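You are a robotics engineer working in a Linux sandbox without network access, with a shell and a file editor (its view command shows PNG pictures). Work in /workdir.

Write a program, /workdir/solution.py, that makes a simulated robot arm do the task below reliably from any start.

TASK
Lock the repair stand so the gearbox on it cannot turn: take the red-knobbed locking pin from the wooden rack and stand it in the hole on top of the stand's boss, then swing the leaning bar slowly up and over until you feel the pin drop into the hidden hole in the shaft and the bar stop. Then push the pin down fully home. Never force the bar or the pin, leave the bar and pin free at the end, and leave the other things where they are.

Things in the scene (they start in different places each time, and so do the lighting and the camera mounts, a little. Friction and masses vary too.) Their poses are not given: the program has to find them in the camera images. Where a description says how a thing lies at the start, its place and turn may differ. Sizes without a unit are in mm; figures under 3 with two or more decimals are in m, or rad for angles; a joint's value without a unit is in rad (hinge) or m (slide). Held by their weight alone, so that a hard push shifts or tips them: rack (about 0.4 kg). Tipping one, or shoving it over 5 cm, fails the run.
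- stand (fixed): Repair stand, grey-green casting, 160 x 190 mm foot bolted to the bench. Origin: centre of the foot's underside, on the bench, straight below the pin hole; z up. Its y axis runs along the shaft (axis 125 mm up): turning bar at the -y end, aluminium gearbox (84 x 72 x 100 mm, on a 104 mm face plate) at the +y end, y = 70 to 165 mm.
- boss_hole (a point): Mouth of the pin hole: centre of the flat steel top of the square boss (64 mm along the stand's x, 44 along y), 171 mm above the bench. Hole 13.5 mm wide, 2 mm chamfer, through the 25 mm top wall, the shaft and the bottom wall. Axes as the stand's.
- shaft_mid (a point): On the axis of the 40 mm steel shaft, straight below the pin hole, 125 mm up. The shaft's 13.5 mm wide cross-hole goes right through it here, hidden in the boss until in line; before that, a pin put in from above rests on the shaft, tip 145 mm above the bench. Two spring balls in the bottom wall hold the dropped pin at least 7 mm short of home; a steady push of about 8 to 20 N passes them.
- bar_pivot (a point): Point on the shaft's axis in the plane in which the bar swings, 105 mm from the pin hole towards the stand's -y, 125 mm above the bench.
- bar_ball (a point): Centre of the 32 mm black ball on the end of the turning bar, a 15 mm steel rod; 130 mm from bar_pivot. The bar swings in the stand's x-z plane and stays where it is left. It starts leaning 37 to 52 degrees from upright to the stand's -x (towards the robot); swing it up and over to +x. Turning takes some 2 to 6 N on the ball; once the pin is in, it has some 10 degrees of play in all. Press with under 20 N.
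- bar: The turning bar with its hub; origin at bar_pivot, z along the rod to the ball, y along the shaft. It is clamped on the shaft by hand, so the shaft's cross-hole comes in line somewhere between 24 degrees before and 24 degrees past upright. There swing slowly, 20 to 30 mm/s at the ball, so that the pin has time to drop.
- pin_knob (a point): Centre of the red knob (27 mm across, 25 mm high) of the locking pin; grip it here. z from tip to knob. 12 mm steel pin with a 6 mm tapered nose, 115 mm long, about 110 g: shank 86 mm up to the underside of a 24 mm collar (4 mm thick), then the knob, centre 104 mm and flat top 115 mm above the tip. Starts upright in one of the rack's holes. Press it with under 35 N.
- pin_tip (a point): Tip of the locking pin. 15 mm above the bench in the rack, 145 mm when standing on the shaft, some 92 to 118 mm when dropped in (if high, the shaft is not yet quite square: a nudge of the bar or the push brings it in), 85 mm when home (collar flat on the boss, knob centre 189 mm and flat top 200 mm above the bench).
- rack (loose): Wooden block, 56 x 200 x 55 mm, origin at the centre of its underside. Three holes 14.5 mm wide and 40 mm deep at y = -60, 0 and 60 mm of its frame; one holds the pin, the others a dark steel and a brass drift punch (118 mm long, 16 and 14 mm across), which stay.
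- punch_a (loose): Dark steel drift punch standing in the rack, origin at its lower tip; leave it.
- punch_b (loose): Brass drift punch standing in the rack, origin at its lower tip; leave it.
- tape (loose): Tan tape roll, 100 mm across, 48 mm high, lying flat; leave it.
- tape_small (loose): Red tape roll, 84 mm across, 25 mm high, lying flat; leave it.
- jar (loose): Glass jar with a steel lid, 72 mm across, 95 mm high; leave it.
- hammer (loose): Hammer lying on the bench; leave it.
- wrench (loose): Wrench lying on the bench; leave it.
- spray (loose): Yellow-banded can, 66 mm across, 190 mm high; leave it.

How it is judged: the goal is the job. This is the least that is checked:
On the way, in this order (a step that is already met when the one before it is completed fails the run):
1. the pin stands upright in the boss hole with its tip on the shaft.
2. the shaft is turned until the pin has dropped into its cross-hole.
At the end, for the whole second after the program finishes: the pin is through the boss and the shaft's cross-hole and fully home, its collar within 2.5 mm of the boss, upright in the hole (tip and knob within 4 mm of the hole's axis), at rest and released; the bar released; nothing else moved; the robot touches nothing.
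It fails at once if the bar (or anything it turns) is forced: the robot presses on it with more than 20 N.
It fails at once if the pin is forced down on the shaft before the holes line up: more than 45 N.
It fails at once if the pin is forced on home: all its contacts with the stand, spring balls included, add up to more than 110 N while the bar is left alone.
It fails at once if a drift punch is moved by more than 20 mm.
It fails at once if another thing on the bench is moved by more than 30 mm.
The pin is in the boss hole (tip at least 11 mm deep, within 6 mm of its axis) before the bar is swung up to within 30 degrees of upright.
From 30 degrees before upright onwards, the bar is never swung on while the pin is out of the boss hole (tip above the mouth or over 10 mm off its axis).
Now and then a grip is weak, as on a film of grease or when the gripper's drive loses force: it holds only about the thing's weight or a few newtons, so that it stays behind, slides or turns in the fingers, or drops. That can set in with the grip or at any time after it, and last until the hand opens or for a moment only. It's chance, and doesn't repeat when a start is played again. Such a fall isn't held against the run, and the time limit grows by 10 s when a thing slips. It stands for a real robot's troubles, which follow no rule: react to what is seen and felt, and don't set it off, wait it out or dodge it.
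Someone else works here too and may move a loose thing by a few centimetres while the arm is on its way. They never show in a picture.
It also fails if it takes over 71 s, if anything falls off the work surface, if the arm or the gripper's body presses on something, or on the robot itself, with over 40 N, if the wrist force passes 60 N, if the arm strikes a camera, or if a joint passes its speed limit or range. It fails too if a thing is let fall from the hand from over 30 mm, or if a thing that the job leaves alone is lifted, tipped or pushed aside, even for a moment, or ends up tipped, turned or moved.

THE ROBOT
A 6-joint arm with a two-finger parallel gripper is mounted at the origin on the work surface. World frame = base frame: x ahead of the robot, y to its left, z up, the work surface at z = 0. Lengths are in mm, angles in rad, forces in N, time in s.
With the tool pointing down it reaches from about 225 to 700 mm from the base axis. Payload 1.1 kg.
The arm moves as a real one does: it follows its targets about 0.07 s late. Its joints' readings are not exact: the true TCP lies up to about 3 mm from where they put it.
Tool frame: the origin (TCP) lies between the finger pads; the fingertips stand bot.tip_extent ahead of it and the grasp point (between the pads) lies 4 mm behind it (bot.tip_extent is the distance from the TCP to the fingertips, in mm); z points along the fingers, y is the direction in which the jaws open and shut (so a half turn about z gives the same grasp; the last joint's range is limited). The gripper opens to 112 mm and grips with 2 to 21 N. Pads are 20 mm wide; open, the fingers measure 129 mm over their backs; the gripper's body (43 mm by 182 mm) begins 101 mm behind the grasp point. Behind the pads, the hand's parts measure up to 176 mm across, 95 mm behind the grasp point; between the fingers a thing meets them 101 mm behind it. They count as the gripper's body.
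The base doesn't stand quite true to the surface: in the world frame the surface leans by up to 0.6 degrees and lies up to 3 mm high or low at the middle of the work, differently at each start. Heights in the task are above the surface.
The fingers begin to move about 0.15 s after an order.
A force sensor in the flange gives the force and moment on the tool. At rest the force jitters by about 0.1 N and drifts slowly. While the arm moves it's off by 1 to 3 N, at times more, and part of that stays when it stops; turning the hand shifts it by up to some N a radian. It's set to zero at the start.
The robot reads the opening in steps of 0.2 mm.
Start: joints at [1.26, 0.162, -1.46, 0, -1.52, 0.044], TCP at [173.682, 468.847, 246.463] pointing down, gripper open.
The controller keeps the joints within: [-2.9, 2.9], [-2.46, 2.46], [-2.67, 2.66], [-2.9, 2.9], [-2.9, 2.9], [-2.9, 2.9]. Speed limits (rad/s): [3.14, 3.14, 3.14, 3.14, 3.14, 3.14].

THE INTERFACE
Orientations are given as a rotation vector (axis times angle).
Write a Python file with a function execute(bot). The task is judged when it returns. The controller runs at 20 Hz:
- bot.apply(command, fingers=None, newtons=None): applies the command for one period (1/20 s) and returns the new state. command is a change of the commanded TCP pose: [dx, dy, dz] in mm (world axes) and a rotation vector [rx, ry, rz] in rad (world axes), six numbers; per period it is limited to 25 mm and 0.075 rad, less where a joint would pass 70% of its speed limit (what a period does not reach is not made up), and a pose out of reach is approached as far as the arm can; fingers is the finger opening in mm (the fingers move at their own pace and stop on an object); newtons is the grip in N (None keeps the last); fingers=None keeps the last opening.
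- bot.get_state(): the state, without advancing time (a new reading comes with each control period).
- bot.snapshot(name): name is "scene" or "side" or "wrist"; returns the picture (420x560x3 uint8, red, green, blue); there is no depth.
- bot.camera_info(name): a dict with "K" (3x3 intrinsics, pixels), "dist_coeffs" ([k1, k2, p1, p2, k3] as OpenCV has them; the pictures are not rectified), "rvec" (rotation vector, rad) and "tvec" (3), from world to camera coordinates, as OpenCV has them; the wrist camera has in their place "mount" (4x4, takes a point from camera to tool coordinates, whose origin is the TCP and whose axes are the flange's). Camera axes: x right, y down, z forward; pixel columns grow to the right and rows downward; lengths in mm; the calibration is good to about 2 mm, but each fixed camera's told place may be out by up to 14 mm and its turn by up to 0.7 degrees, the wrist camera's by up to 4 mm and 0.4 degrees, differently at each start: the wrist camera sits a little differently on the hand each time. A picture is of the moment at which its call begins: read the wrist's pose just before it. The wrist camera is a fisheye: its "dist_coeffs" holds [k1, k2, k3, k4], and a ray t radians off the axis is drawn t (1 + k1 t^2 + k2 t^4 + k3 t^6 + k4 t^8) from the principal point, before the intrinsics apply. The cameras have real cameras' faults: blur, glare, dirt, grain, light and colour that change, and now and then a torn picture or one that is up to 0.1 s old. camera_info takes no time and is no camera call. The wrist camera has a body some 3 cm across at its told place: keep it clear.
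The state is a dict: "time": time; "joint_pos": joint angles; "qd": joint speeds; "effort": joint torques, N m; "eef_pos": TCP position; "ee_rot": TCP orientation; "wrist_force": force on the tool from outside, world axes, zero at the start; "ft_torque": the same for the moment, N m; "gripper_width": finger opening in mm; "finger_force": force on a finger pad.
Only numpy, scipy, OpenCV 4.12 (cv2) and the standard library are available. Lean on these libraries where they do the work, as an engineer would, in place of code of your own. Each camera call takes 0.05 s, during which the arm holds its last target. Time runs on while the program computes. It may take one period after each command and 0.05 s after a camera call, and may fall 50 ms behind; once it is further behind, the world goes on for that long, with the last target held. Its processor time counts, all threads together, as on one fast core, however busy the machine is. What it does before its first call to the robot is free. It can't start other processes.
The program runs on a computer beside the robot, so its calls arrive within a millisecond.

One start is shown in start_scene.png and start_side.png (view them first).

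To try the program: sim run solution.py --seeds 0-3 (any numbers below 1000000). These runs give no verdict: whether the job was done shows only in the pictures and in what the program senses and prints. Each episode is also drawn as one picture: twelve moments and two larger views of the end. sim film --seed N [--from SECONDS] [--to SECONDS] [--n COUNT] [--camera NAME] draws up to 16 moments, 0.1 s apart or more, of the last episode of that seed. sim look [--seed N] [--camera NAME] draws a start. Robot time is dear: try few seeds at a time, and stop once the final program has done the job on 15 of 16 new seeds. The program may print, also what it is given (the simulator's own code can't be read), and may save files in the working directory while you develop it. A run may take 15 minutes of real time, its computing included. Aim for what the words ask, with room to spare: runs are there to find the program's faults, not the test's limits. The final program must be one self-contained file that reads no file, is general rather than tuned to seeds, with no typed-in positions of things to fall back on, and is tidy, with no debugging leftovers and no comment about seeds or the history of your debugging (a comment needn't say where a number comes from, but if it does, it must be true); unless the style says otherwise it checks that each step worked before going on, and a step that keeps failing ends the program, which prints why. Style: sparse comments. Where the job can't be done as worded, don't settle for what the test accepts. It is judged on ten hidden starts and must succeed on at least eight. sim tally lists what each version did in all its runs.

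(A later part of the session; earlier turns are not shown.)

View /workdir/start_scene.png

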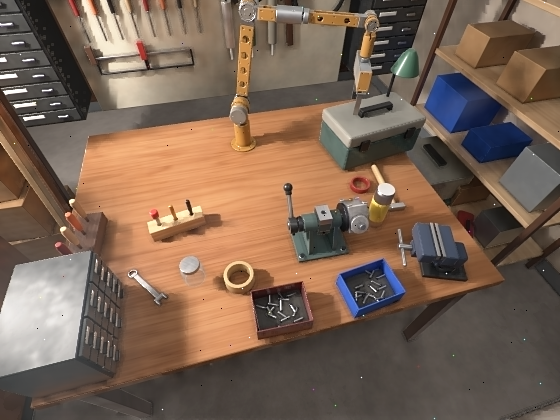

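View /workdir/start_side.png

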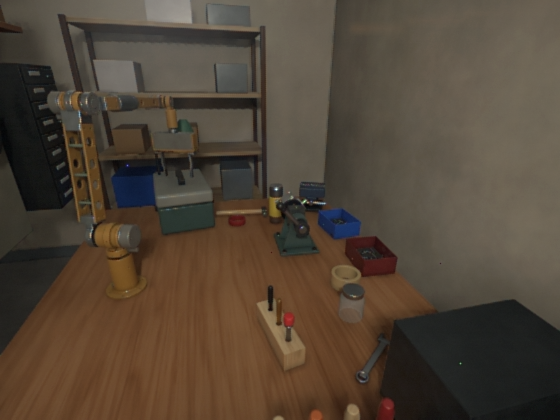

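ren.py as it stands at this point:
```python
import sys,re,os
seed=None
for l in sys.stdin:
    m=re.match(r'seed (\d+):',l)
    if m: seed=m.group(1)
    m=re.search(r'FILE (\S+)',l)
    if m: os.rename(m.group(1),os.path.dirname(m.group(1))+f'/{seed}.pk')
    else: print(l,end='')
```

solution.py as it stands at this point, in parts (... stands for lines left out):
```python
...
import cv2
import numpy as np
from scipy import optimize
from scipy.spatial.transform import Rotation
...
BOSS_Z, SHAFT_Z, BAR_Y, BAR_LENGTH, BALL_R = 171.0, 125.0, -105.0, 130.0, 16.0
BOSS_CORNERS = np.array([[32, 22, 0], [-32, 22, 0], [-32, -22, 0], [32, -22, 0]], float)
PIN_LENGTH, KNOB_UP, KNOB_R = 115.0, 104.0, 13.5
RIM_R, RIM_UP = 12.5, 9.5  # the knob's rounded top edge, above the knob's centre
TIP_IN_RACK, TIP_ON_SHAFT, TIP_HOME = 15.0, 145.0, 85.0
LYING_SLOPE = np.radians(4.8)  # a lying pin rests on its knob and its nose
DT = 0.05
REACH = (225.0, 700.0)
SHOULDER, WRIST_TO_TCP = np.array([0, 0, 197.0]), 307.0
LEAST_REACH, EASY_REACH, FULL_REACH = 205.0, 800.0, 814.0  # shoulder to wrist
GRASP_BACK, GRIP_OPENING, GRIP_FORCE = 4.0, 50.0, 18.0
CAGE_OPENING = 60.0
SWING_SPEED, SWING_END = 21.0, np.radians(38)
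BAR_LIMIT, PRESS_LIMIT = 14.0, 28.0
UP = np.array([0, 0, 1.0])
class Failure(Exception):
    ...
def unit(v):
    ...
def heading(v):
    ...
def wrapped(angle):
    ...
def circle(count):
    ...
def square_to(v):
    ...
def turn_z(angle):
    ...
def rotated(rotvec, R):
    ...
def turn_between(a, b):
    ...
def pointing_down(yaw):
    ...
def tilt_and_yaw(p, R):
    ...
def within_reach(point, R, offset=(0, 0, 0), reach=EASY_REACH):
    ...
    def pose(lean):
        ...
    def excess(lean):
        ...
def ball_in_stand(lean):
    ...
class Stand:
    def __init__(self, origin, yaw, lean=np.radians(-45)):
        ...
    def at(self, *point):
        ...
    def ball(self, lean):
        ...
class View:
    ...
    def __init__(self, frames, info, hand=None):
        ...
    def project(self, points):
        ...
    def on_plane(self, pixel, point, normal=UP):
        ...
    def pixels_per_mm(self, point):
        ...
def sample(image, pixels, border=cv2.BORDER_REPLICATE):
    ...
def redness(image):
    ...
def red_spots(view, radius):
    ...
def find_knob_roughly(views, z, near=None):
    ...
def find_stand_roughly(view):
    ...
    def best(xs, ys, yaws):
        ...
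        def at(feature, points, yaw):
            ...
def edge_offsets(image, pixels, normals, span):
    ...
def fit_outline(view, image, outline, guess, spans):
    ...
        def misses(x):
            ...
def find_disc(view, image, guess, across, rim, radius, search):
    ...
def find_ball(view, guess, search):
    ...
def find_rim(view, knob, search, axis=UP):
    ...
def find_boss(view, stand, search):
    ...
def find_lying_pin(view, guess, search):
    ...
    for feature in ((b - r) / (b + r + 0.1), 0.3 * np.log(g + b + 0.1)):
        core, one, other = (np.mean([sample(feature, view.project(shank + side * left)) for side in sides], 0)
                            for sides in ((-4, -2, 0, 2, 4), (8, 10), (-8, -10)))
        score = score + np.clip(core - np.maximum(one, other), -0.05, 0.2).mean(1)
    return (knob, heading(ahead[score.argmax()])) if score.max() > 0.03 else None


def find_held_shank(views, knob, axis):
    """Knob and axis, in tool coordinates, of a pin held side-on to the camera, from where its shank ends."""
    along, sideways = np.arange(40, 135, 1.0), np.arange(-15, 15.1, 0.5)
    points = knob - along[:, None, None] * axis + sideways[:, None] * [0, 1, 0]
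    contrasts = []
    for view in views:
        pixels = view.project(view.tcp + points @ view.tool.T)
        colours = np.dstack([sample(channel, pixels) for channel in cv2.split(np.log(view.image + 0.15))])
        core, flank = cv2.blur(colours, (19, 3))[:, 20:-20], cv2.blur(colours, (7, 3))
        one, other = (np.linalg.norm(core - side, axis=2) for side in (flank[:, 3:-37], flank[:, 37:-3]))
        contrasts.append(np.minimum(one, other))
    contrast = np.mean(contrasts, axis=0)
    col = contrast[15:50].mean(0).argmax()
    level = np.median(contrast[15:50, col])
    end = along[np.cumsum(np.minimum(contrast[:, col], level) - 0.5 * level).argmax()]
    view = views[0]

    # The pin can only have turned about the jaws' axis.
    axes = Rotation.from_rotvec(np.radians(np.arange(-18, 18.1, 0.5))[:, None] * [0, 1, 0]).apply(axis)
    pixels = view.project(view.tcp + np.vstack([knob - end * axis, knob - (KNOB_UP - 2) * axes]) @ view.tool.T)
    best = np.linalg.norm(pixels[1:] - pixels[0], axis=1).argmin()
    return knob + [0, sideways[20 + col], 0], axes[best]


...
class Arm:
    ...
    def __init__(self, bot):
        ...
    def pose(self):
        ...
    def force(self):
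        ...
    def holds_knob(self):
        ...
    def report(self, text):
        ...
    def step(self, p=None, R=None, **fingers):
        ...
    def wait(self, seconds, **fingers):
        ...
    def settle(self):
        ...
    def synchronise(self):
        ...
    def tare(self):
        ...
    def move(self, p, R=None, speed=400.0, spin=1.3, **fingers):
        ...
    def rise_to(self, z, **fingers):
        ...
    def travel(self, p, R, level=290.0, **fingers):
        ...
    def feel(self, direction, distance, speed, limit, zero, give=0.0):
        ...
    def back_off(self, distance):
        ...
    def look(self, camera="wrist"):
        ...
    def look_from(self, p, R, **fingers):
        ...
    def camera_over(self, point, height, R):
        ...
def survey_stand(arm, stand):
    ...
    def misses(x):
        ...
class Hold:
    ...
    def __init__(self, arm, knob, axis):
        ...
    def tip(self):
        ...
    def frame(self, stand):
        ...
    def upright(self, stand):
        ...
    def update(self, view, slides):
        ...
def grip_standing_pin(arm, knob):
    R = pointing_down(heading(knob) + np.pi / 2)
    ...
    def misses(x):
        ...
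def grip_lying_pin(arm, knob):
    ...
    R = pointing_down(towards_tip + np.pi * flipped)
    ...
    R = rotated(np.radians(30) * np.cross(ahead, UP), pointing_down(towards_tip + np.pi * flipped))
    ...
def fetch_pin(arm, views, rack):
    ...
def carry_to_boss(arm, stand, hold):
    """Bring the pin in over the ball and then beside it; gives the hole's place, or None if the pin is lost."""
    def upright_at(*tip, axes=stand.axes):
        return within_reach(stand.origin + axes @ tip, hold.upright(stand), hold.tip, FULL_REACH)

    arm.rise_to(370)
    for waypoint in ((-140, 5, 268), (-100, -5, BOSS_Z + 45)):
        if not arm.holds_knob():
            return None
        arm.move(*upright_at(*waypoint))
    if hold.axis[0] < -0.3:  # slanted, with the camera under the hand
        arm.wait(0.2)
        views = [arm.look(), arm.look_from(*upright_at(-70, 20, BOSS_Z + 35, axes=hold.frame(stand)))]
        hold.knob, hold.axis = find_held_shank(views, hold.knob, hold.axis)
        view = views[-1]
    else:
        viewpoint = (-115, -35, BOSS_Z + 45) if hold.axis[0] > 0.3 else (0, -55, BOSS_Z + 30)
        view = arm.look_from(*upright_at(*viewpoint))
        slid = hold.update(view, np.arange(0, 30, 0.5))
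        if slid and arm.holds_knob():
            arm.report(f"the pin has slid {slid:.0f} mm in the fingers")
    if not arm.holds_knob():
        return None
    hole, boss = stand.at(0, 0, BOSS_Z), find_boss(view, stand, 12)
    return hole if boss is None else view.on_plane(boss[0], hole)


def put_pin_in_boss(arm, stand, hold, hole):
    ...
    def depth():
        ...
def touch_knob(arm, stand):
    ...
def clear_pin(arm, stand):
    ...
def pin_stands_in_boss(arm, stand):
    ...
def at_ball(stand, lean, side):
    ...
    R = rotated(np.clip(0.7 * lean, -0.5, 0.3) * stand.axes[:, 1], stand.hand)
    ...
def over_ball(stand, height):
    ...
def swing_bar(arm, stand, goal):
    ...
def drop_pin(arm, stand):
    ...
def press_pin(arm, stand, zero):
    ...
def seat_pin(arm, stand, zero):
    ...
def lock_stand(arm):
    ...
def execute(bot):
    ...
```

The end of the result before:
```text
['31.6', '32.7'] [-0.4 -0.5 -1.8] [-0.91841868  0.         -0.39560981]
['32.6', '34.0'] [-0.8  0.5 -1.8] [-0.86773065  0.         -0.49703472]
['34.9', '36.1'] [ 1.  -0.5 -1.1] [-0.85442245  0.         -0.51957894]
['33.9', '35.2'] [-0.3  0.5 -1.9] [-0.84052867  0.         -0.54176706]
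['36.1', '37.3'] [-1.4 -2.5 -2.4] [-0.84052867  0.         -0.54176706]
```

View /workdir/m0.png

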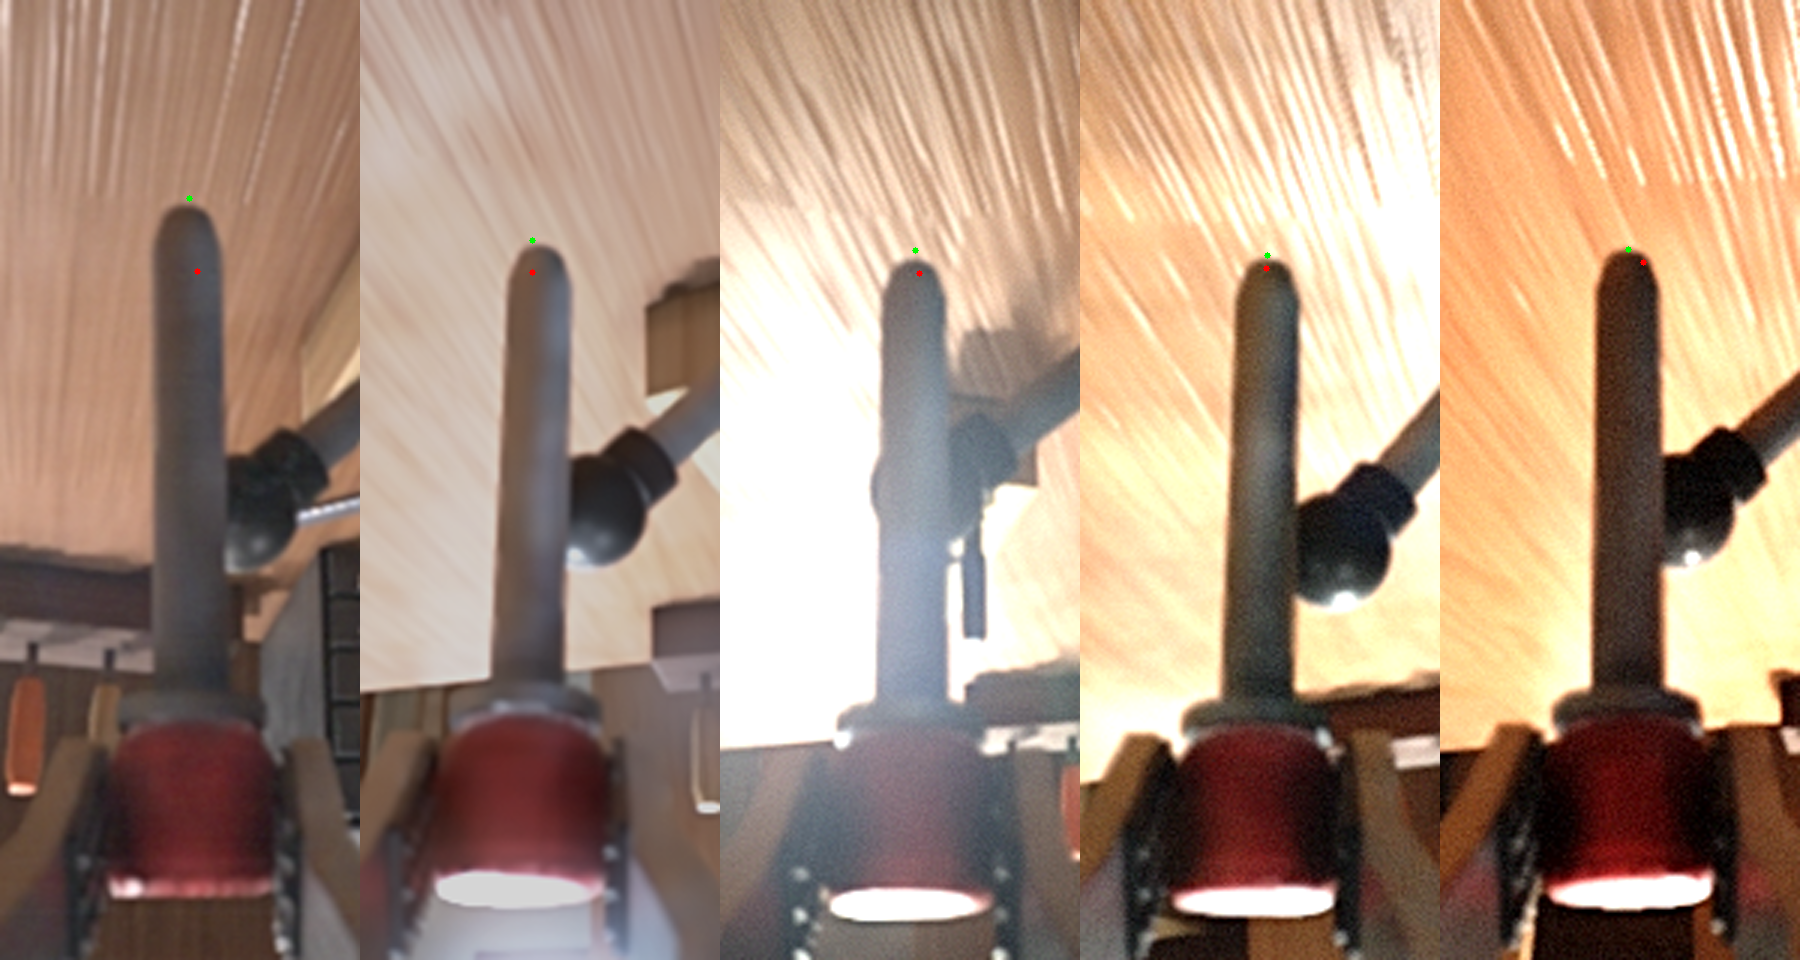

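```bash
cd /workdir; sed -i 's/knob - (KNOB_UP - 2) \* axes/knob - (KNOB_UP + 1) * axes/' solution.py
cat solution.py dev.py drop.py > p6.py; sim run p6.py --seeds 18,19,22,23 | python3 ren.py | grep -v find_knob_r
cat > br.py <<'E'

_sw=swing_bar; _pp=press_pin; C={'s':0,'p':0}
def swing_bar(arm,stand,goal):
    C['s']+=1
    if C['s']==1: _sw(arm,stand,np.radians(-27)); return True
    return _sw(arm,stand,goal)
def press_pin(arm,stand,zero):
    C['p']+=1
    if C['p']==1: clear_pin(arm,stand); return 7.
    return _pp(arm,stand,zero)
E
cat solution.py dev.py br.py > p7.py; sim run p7.py --seeds 24,25 | python3 ren.py | grep -v find_knob_r
```

```text
seed 18: ran (60.68 s, 0.13 s of it while the program computed)
  peaks (forces smoothed over 0.04 s; joint_speed as a share of its limit): {'wrist_N': 21.62, 'joint_speed': 0.65}
  printed:
      6.1 s  stand at [640.5 197.7   1.4], turned -15.2 deg, bar at -50.8 deg
             grip_standing_pin {'knob': array([-0.23,  0.  , -5.06]), 'axis': array([-0.,  0., -1.])}
    DROP 15.6833 [462.14 -14.74 369.26]
     16.6 s  the pin is neither in the hand nor in the boss: looking for it
             find_lying_pin (array([502.57, 233.94,  13.5 ]), np.float64(-1.6929693744344994))
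             find_lying_pin (array([502.42, 233.53,  13.5 ]), np.float64(-1.6929693744344994))
             grip_lying_pin {'knob': array([-0.93,  0.  , -1.39]), 'axis': array([ 0.82,  0.  , -0.57])}
     32.9 s  pin tip 1.5 mm into the boss
     34.8 s  pin tip 1.6 mm into the boss
     37.9 s  pin tip 28.0 mm into the boss
     41.7 s  pin standing, its tip 145.9 mm above the bench
     50.6 s  bar stopped at 8.5 deg, pushed with up to 2.4 N
     53.9 s  pin tip 95.8 mm above the bench
     59.4 s  collar -0.2 mm above the boss
     59.4 s  done: the stand is locked
seed 19: ran (70.23 s, 0.13 s of it while the program computed)
  peaks (forces smoothed over 0.04 s; joint_speed as a share of its limit): {'wrist_N': 22.32, 'joint_speed': 0.7}
  printed:
      5.8 s  stand at [673.1 176.1  -0.7], turned -15.8 deg, bar at -41.4 deg
             grip_standing_pin {'knob': array([ 0.29,  0.  , -4.91]), 'axis': array([-0.,  0., -1.])}
    DROP 14.1833 [ 600.59 -365.83  268.66]
     14.7 s  the pin is neither in the hand nor in the boss: looking for it
             find_lying_pin (array([ 479.85, -314.19,   13.5 ]), np.float64(-0.8028514559173917))
             find_lying_pin (array([ 479.38, -315.22,   13.5 ]), np.float64(-0.8028514559173917))
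             grip_lying_pin {'knob': array([-0.05,  0.  , -1.86]), 'axis': array([-0.82,  0.  , -0.57])}
             find_held_shank (array([-0.05, -0.5 , -1.86]), array([-0.87,  0.  , -0.49]))
     33.8 s  pin tip -0.3 mm into the boss
     35.9 s  pin tip -0.0 mm into the boss
     38.1 s  pin tip -0.3 mm into the boss
     40.2 s  pin tip -0.3 mm into the boss
     42.4 s  pin tip -0.3 mm into the boss
     45.9 s  pin tip 26.2 mm into the boss
     50.2 s  pin standing, its tip 146.4 mm above the bench
     59.8 s  bar stopped at 16.5 deg, pushed with up to 6.5 N
     63.1 s  pin tip 96.1 mm above the bench
     68.9 s  collar 0.0 mm above the boss
     68.9 s  done: the stand is locked
seed 22: ran (66.18 s, 0.13 s of it while the program computed)
  peaks (forces smoothed over 0.04 s; joint_speed as a share of its limit): {'wrist_N': 22.28, 'joint_speed': 0.58}
  printed:
      6.9 s  stand at [642.8 137.8  -1.8], turned 5.2 deg, bar at -43.9 deg
             grip_standing_pin {'knob': array([-0.3 ,  0.  , -5.09]), 'axis': array([-0.,  0., -1.])}
    DROP 18.6333 [548.72 122.11 312.43]
     20.2 s  the pin is neither in the hand nor in the boss: looking for it
             find_lying_pin (array([512.58, 125.33,  13.5 ]), np.float64(0.05235987755982989))
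             find_lying_pin (array([512.29, 124.74,  13.5 ]), np.float64(0.03490658503988659))
             grip_lying_pin {'knob': array([ 0.08,  0.  , -1.57]), 'axis': array([-0.82,  0.  , -0.57])}
             find_held_shank (array([ 0.08,  1.  , -1.57]), array([-0.91,  0.  , -0.42]))
     40.5 s  pin tip 26.5 mm into the boss
     44.9 s  pin standing, its tip 144.1 mm above the bench
     55.9 s  bar stopped at 28.3 deg, pushed with up to 6.8 N
     59.4 s  pin tip 95.0 mm above the bench
     64.9 s  collar 0.0 mm above the boss
     64.9 s  done: the stand is locked
seed 23: ran (61.88 s, 0.13 s of it while the program computed)
  peaks (forces smoothed over 0.04 s; joint_speed as a share of its limit): {'wrist_N': 12.17, 'joint_speed': 0.46}
  printed:
      6.6 s  stand at [671.6 209.1   2.3], turned -13.8 deg, bar at -47.2 deg
             grip_standing_pin {'knob': array([-0.05,  0.  , -5.07]), 'axis': array([-0.,  0., -1.])}
    DROP 17.2833 [536.21 243.51 369.24]
     19.6 s  the pin is neither in the hand nor in the boss: looking for it
             find_lying_pin (array([439.8 , 202.38,  13.5 ]), np.float64(0.4014257279586958))
             find_lying_pin (array([438.99, 202.25,  13.5 ]), np.float64(0.4014257279586958))
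             grip_lying_pin {'knob': array([-0.18,  0.  , -1.72]), 'axis': array([-0.82,  0.  , -0.57])}
             find_held_shank (array([-0.18, -1.5 , -1.72]), array([-0.9 ,  0.  , -0.43]))
     38.2 s  pin tip 1.9 mm into the boss
     40.3 s  pin tip 2.1 mm into the boss
     42.6 s  pin tip 1.8 mm into the boss
     44.5 s  pin tip 1.9 mm into the boss
     46.7 s  pin tip 1.8 mm into the boss
     48.7 s  pin tip 3.4 mm into the boss
     51.1 s  pin tip 1.8 mm into the boss
     53.4 s  pin tip 2.1 mm into the boss
     55.7 s  pin tip 1.7 mm into the boss
     58.0 s  pin tip 2.1 mm into the boss
     60.3 s  pin tip 1.8 mm into the boss
     60.6 s  giving up: the pin doesn't find the hole in the boss
seed 18 drawn, picture: /workdir/pics/film_55_18.png
seed 19 drawn, picture: /workdir/pics/film_55_19.png
seed 22 drawn, picture: /workdir/pics/film_55_22.png
seed 23 drawn, picture: /workdir/pics/film_55_23.png
4 run
seed 24: ran (56.53 s, 0.13 s of it while the program computed)
  peaks (forces smoothed over 0.04 s; joint_speed as a share of its limit): {'wrist_N': 21.95, 'joint_speed': 0.44}
  printed:
      5.9 s  stand at [528.   37.   -0.1], turned -0.7 deg, bar at -42.9 deg
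             grip_standing_pin {'knob': array([ 0.18,  0.  , -4.73]), 'axis': array([-0.,  0., -1.])}
     20.9 s  pin tip 27.7 mm into the boss
     23.9 s  pin standing, its tip 145.3 mm above the bench
     28.6 s  bar swung at -27.3 deg, pushed with up to 4.1 N
     30.8 s  pin tip 145.4 mm above the bench
     38.6 s  bar stopped at 10.3 deg, pushed with up to 6.5 N
     42.4 s  pin tip 95.8 mm above the bench
     46.9 s  bar swung at 5.8 deg, pushed with up to 1.8 N
     55.2 s  collar -0.3 mm above the boss
     55.2 s  done: the stand is locked
seed 25: ran (58.28 s, 0.12 s of it while the program computed)
  peaks (forces smoothed over 0.04 s; joint_speed as a share of its limit): {'wrist_N': 22.9, 'joint_speed': 0.5}
  printed:
      8.1 s  stand at [605.7 121.6  -0.3], turned -4.9 deg, bar at -36.1 deg
             grip_standing_pin {'knob': array([-0.1 ,  0.  , -5.11]), 'axis': array([-0.,  0., -1.])}
     23.4 s  pin tip 27.5 mm into the boss
     26.5 s  pin standing, its tip 144.6 mm above the bench
     30.9 s  bar swung at -27.5 deg, pushed with up to 2.9 N
     33.3 s  pin tip 144.4 mm above the bench
     39.7 s  bar stopped at -7.7 deg, pushed with up to 7.1 N
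     43.1 s  pin tip 95.3 mm above the bench
     48.0 s  bar swung at -11.6 deg, pushed with up to 1.6 N
     57.0 s  collar -0.3 mm above the boss
     57.0 s  done: the stand is locked
seed 24 drawn, picture: /workdir/pics/film_57_24.png
seed 25 drawn, picture: /workdir/pics/film_57_25.png
2 run
```

```bash
cd /workdir; cat > t2.py <<'E'
exec(open('t.py').read().split('T=[]')[0])
T=[]
for j,t,kn,a,o,yaw in ((23,38.3,[-.18,-1.5,-1.72],[-.9,0,-.43],[671.6,209.1,2.3],-13.8),(19,33.9,[0,-.5,-1.86],[-.87,0,-.49],[673.1,176.1,-.7],-15.8)):
    V=load(j); ks=[k for k in V if float(k)<t][-3:]; st=Stand(o,np.radians(yaw)); row=[]
    for k in ks:
        v=V[k]; im=cv2.resize(np.clip(v.image[:320,160:460,::-1]*120,0,255).astype(np.uint8),None,fx=2,fy=2,interpolation=cv2.INTER_CUBIC)
        b=find_boss(v,st,12); print(k,b and (v.on_plane(b[0],st.at(0,0,171))-st.at(0,0,171)))
        for P,c in ((v.tcp+v.tool@(np.array(kn)-104*unit(a)),(0,255,0)),(v.tcp+v.tool@np.array(kn),(0,255,0)),(st.at(0,0,171),(255,0,0))):
            cv2.circle(im,((v.project(P)-[160,0])*2+.5).astype(int).tolist(),3,c,-1)
        row.append(im)
    T.append(np.hstack(row))
cv2.imwrite('m0.png',np.vstack(T))
E
python3 t2.py
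```

View /workdir/m0.png

```text
34.7 [-0.29791873  0.12835337  0.        ]
35.8 [-1.09238786  1.45576894  0.        ]
38.2 [-0.26354997  2.47472355  0.        ]
30.1 [ 1.87186911 -0.73338271  0.        ]
31.4 [ 2.00860386 -0.88332848  0.        ]
33.8 [ 2.14630864 -2.03125822  0.        ]
```

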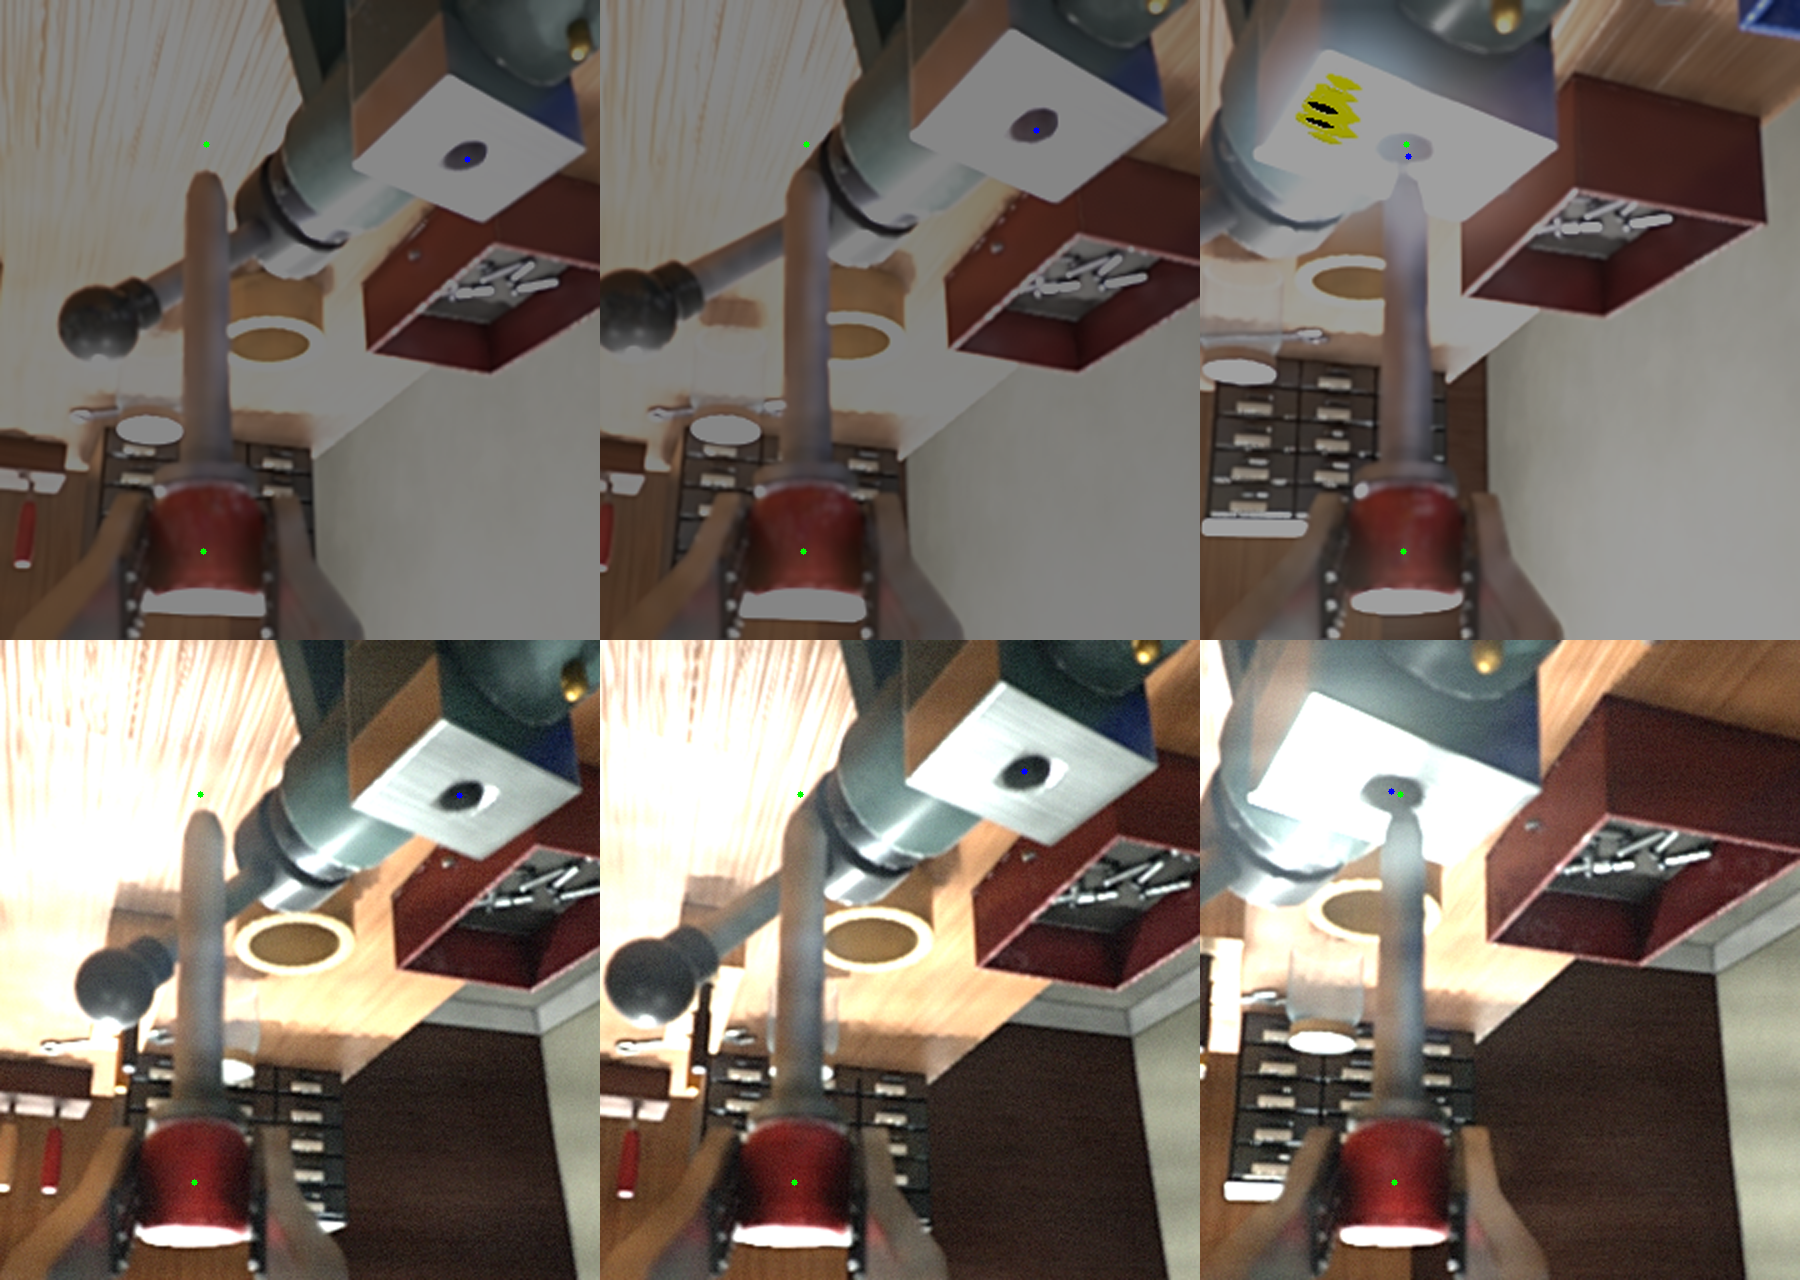

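```bash
cd /workdir; python3 - <<'E'
s=open('solution.py').read()
def rep(a,b):
    global s
    assert s.count(a)==1,(s.count(a),a)
    s=s.replace(a,b)
def between(a,b,new):
    global s
    i=s.index(a);j=s.index(b,i);s=s[:i]+new+s[j:]
rep("def find_held_shank(views,","def find_held_shank(view,")
between("    contrasts = []","    col = contrast",'''    pixels = view.project(view.tcp + points @ view.tool.T)
    colours = np.dstack([sample(channel, pixels) for channel in cv2.split(np.log(view.image + 0.15))])
    core, flanks = cv2.blur(colours, (19, 3))[:, 20:-20], cv2.blur(colours, (7, 3))
    contrast = np.min([np.linalg.norm(core - flank, axis=2) for flank in (flanks[:, 3:-37], flanks[:, 37:-3])], 0)
''')
rep("    view = views[0]\n","")
between("    def upright_at(","    if not arm.holds_knob():\n        return None\n    hole, boss",'''    def upright_at(*tip):
        return within_reach(stand.at(*tip), hold.upright(stand), hold.tip, FULL_REACH)

    arm.rise_to(370)
    for waypoint in ((-140, 5, 268), (-105, -5, BOSS_Z + 45)):
        if not arm.holds_knob():
            return None
        arm.move(*upright_at(*waypoint))
    if hold.axis[0] < -0.3:  # slanted, with the camera under the hand
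        arm.settle()
        view = arm.look()
        hold.knob, hold.axis = find_held_shank(view, hold.knob, hold.axis)
    else:
        viewpoint = (-115, -35, BOSS_Z + 45) if hold.axis[0] > 0.3 else (0, -55, BOSS_Z + 30)
        view = arm.look_from(*upright_at(*viewpoint))
        slid = hold.update(view, np.arange(0, 30, 0.5))
        if slid and arm.holds_knob():
            arm.report(f"the pin has slid {slid:.0f} mm in the fingers")
''')
open('solution.py','w').write(s)
E
cat solution.py dev.py drop.py > p6.py; sim run p6.py --seeds 19,23 | python3 ren.py | grep -v find_knob_r
cat solution.py dev.py > p5.py; sim run p5.py --seeds 100-107 | python3 ren.py | grep -v -E 'find_knob_r|drawn|printed'
```

```text
seed 19: ran (60.98 s, 0.12 s of it while the program computed)
  peaks (forces smoothed over 0.04 s; joint_speed as a share of its limit): {'wrist_N': 21.99, 'joint_speed': 0.69}
  printed:
      5.8 s  stand at [673.1 176.1  -0.7], turned -15.8 deg, bar at -41.4 deg
             grip_standing_pin {'knob': array([ 0.29,  0.  , -4.91]), 'axis': array([-0.,  0., -1.])}
    DROP 14.275 [ 600.6  -365.87  298.65]
     14.7 s  the pin is neither in the hand nor in the boss: looking for it
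             find_lying_pin (array([ 529.57, -312.86,   13.5 ]), np.float64(-2.0245819323134224))
             find_lying_pin (array([ 529.  , -314.17,   13.5 ]), np.float64(-2.0420352248333655))
             grip_lying_pin {'knob': array([ 1.15,  0.  , -3.17]), 'axis': array([-0.82,  0.  , -0.57])}
             find_held_shank (array([ 1.15, -2.  , -3.17]), array([-0.77,  0.  , -0.63]))
     36.9 s  pin tip 25.4 mm into the boss
     41.0 s  pin standing, its tip 146.4 mm above the bench
     50.1 s  bar stopped at 16.4 deg, pushed with up to 6.3 N
     54.0 s  pin tip 95.5 mm above the bench
     59.7 s  collar 0.1 mm above the boss
     59.7 s  done: the stand is locked
seed 23: ran (66.33 s, 0.13 s of it while the program computed)
  peaks (forces smoothed over 0.04 s; joint_speed as a share of its limit): {'wrist_N': 21.8, 'joint_speed': 0.67}
  printed:
      6.6 s  stand at [671.6 209.1   2.3], turned -13.8 deg, bar at -47.2 deg
             grip_standing_pin {'knob': array([-0.05,  0.  , -5.07]), 'axis': array([-0.,  0., -1.])}
    DROP 17.2833 [536.21 243.51 369.24]
     19.6 s  the pin is neither in the hand nor in the boss: looking for it
             find_lying_pin (array([443.92, 192.21,  13.5 ]), np.float64(0.4886921905584123))
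             find_lying_pin (array([443.07, 192.09,  13.5 ]), np.float64(0.4886921905584123))
             grip_lying_pin {'knob': array([-0.12,  0.  , -1.65]), 'axis': array([-0.82,  0.  , -0.57])}
             find_held_shank (array([-0.12, -3.  , -1.65]), array([-0.84,  0.  , -0.54]))
     37.2 s  pin tip 1.2 mm into the boss
     40.6 s  pin tip 27.4 mm into the boss
     44.8 s  pin standing, its tip 144.3 mm above the bench
     55.4 s  bar stopped at 22.5 deg, pushed with up to 5.9 N
     59.3 s  pin tip 95.1 mm above the bench
     65.0 s  collar 0.0 mm above the boss
     65.0 s  done: the stand is locked
seed 19 drawn, picture: /workdir/pics/film_59_19.png
seed 23 drawn, picture: /workdir/pics/film_59_23.png
2 run
seed 100: ran (46.04 s, 0.14 s of it while the program computed)
  peaks (forces smoothed over 0.04 s; joint_speed as a share of its limit): {'wrist_N': 21.76, 'joint_speed': 0.55}
      6.6 s  stand at [591.1 136.4  -0.1], turned -16.5 deg, bar at -50.6 deg
             grip_standing_pin {'knob': array([-0.3 ,  0.  , -5.23]), 'axis': array([-0.,  0., -1.])}
     22.9 s  pin tip 27.7 mm into the boss
     26.2 s  pin standing, its tip 144.0 mm above the bench
     35.7 s  bar stopped at 10.7 deg, pushed with up to 6.4 N
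     39.6 s  pin tip 95.3 mm above the bench
     44.7 s  collar -0.0 mm above the boss
     44.7 s  done: the stand is locked
seed 101: ran (47.34 s, 0.14 s of it while the program computed)
  peaks (forces smoothed over 0.04 s; joint_speed as a share of its limit): {'wrist_N': 22.24, 'joint_speed': 0.55}
      7.1 s  stand at [632.6  40.7  -0.3], turned 3.1 deg, bar at -41.8 deg
             grip_standing_pin {'knob': array([-0.12,  0.  , -5.19]), 'axis': array([-0.,  0., -1.])}
     23.2 s  pin tip 27.8 mm into the boss
     26.5 s  pin standing, its tip 143.8 mm above the bench
     37.1 s  bar stopped at 26.0 deg, pushed with up to 7.7 N
     40.9 s  pin tip 94.9 mm above the bench
     46.0 s  collar -0.2 mm above the boss
     46.0 s  done: the stand is locked
seed 102: ran (41.73 s, 0.13 s of it while the program computed)
  peaks (forces smoothed over 0.04 s; joint_speed as a share of its limit): {'wrist_N': 21.57, 'joint_speed': 0.49}
      5.5 s  stand at [541.3 148.8  -3.1], turned -7.0 deg, bar at -47.6 deg
             grip_standing_pin {'knob': array([-0.28,  0.  , -4.21]), 'axis': array([-0.,  0., -1.])}
     20.7 s  pin tip 26.8 mm into the boss
     23.8 s  pin standing, its tip 146.4 mm above the bench
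     32.1 s  bar stopped at 3.8 deg, pushed with up to 7.8 N
     35.6 s  pin tip 95.4 mm above the bench
     40.4 s  collar 0.1 mm above the boss
     40.4 s  done: the stand is locked
seed 103: ran (41.29 s, 0.14 s of it while the program computed)
  peaks (forces smoothed over 0.04 s; joint_speed as a share of its limit): {'wrist_N': 22.41, 'joint_speed': 0.46}
      6.4 s  stand at [501.9 201.   -2.6], turned 12.0 deg, bar at -47.9 deg
             grip_standing_pin {'knob': array([-0.29,  0.  , -5.06]), 'axis': array([-0.,  0., -1.])}
     21.7 s  pin tip 27.0 mm into the boss
     24.8 s  pin standing, its tip 144.6 mm above the bench
     31.3 s  bar stopped at -12.3 deg, pushed with up to 7.5 N
     34.8 s  pin tip 95.5 mm above the bench
     40.0 s  collar -0.0 mm above the boss
     40.0 s  done: the stand is locked
seed 104: ran (45.42 s, 0.12 s of it while the program computed)
  peaks (forces smoothed over 0.04 s; joint_speed as a share of its limit): {'wrist_N': 21.57, 'joint_speed': 0.55}
      5.8 s  stand at [604.   97.6  -0.1], turned -13.7 deg, bar at -41.1 deg
             grip_standing_pin {'knob': array([ 0.09,  0.  , -4.77]), 'axis': array([-0.,  0., -1.])}
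     22.5 s  pin tip 28.0 mm into the boss
     25.5 s  pin standing, its tip 144.0 mm above the bench
     35.1 s  bar stopped at 19.0 deg, pushed with up to 6.3 N
     38.9 s  pin tip 96.2 mm above the bench
     44.1 s  collar -0.1 mm above the boss
     44.1 s  done: the stand is locked
seed 105: ran (42.34 s, 0.14 s of it while the program computed)
  peaks (forces smoothed over 0.04 s; joint_speed as a share of its limit): {'wrist_N': 22.02, 'joint_speed': 0.5}
      6.2 s  stand at [569.2 104.5   0.8], turned 0.1 deg, bar at -42.1 deg
             grip_standing_pin {'knob': array([-1.07,  0.  , -4.06]), 'axis': array([ 0.,  0., -1.])}
     21.7 s  pin tip 26.9 mm into the boss
     24.9 s  pin standing, its tip 146.3 mm above the bench
     31.9 s  bar stopped at -7.8 deg, pushed with up to 5.3 N
     35.8 s  pin tip 95.2 mm above the bench
     41.0 s  collar -0.0 mm above the boss
     41.0 s  done: the stand is locked
seed 106: ran (42.74 s, 0.14 s of it while the program computed)
  peaks (forces smoothed over 0.04 s; joint_speed as a share of its limit): {'wrist_N': 22.26, 'joint_speed': 0.69}
      6.1 s  stand at [682.8 123.7  -0.1], turned -2.2 deg, bar at -50.1 deg
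             grip_standing_pin {'knob': array([ 0.02,  0.  , -4.21]), 'axis': array([-0.,  0., -1.])}
     22.2 s  pin tip 22.2 mm into the boss
     25.2 s  pin standing, its tip 145.4 mm above the bench
     32.1 s  bar stopped at -11.0 deg, pushed with up to 7.3 N
     35.8 s  pin tip 95.1 mm above the bench
     41.4 s  collar -0.0 mm above the boss
     41.4 s  done: the stand is locked
seed 107: ran (42.39 s, 0.14 s of it while the program computed)
  peaks (forces smoothed over 0.04 s; joint_speed as a share of its limit): {'wrist_N': 22.64, 'joint_speed': 0.42}
      6.3 s  stand at [536.7  70.2  -0.2], turned 7.9 deg, bar at -43.5 deg
             grip_standing_pin {'knob': array([-1.09,  0.  , -4.08]), 'axis': array([ 0.,  0., -1.])}
     22.7 s  pin tip 30.0 mm into the boss
     25.9 s  pin standing, its tip 144.5 mm above the bench
     32.4 s  bar stopped at -14.1 deg, pushed with up to 6.9 N
     36.0 s  pin tip 95.4 mm above the bench
     41.1 s  collar -0.0 mm above the boss
     41.1 s  done: the stand is locked
8 run
```

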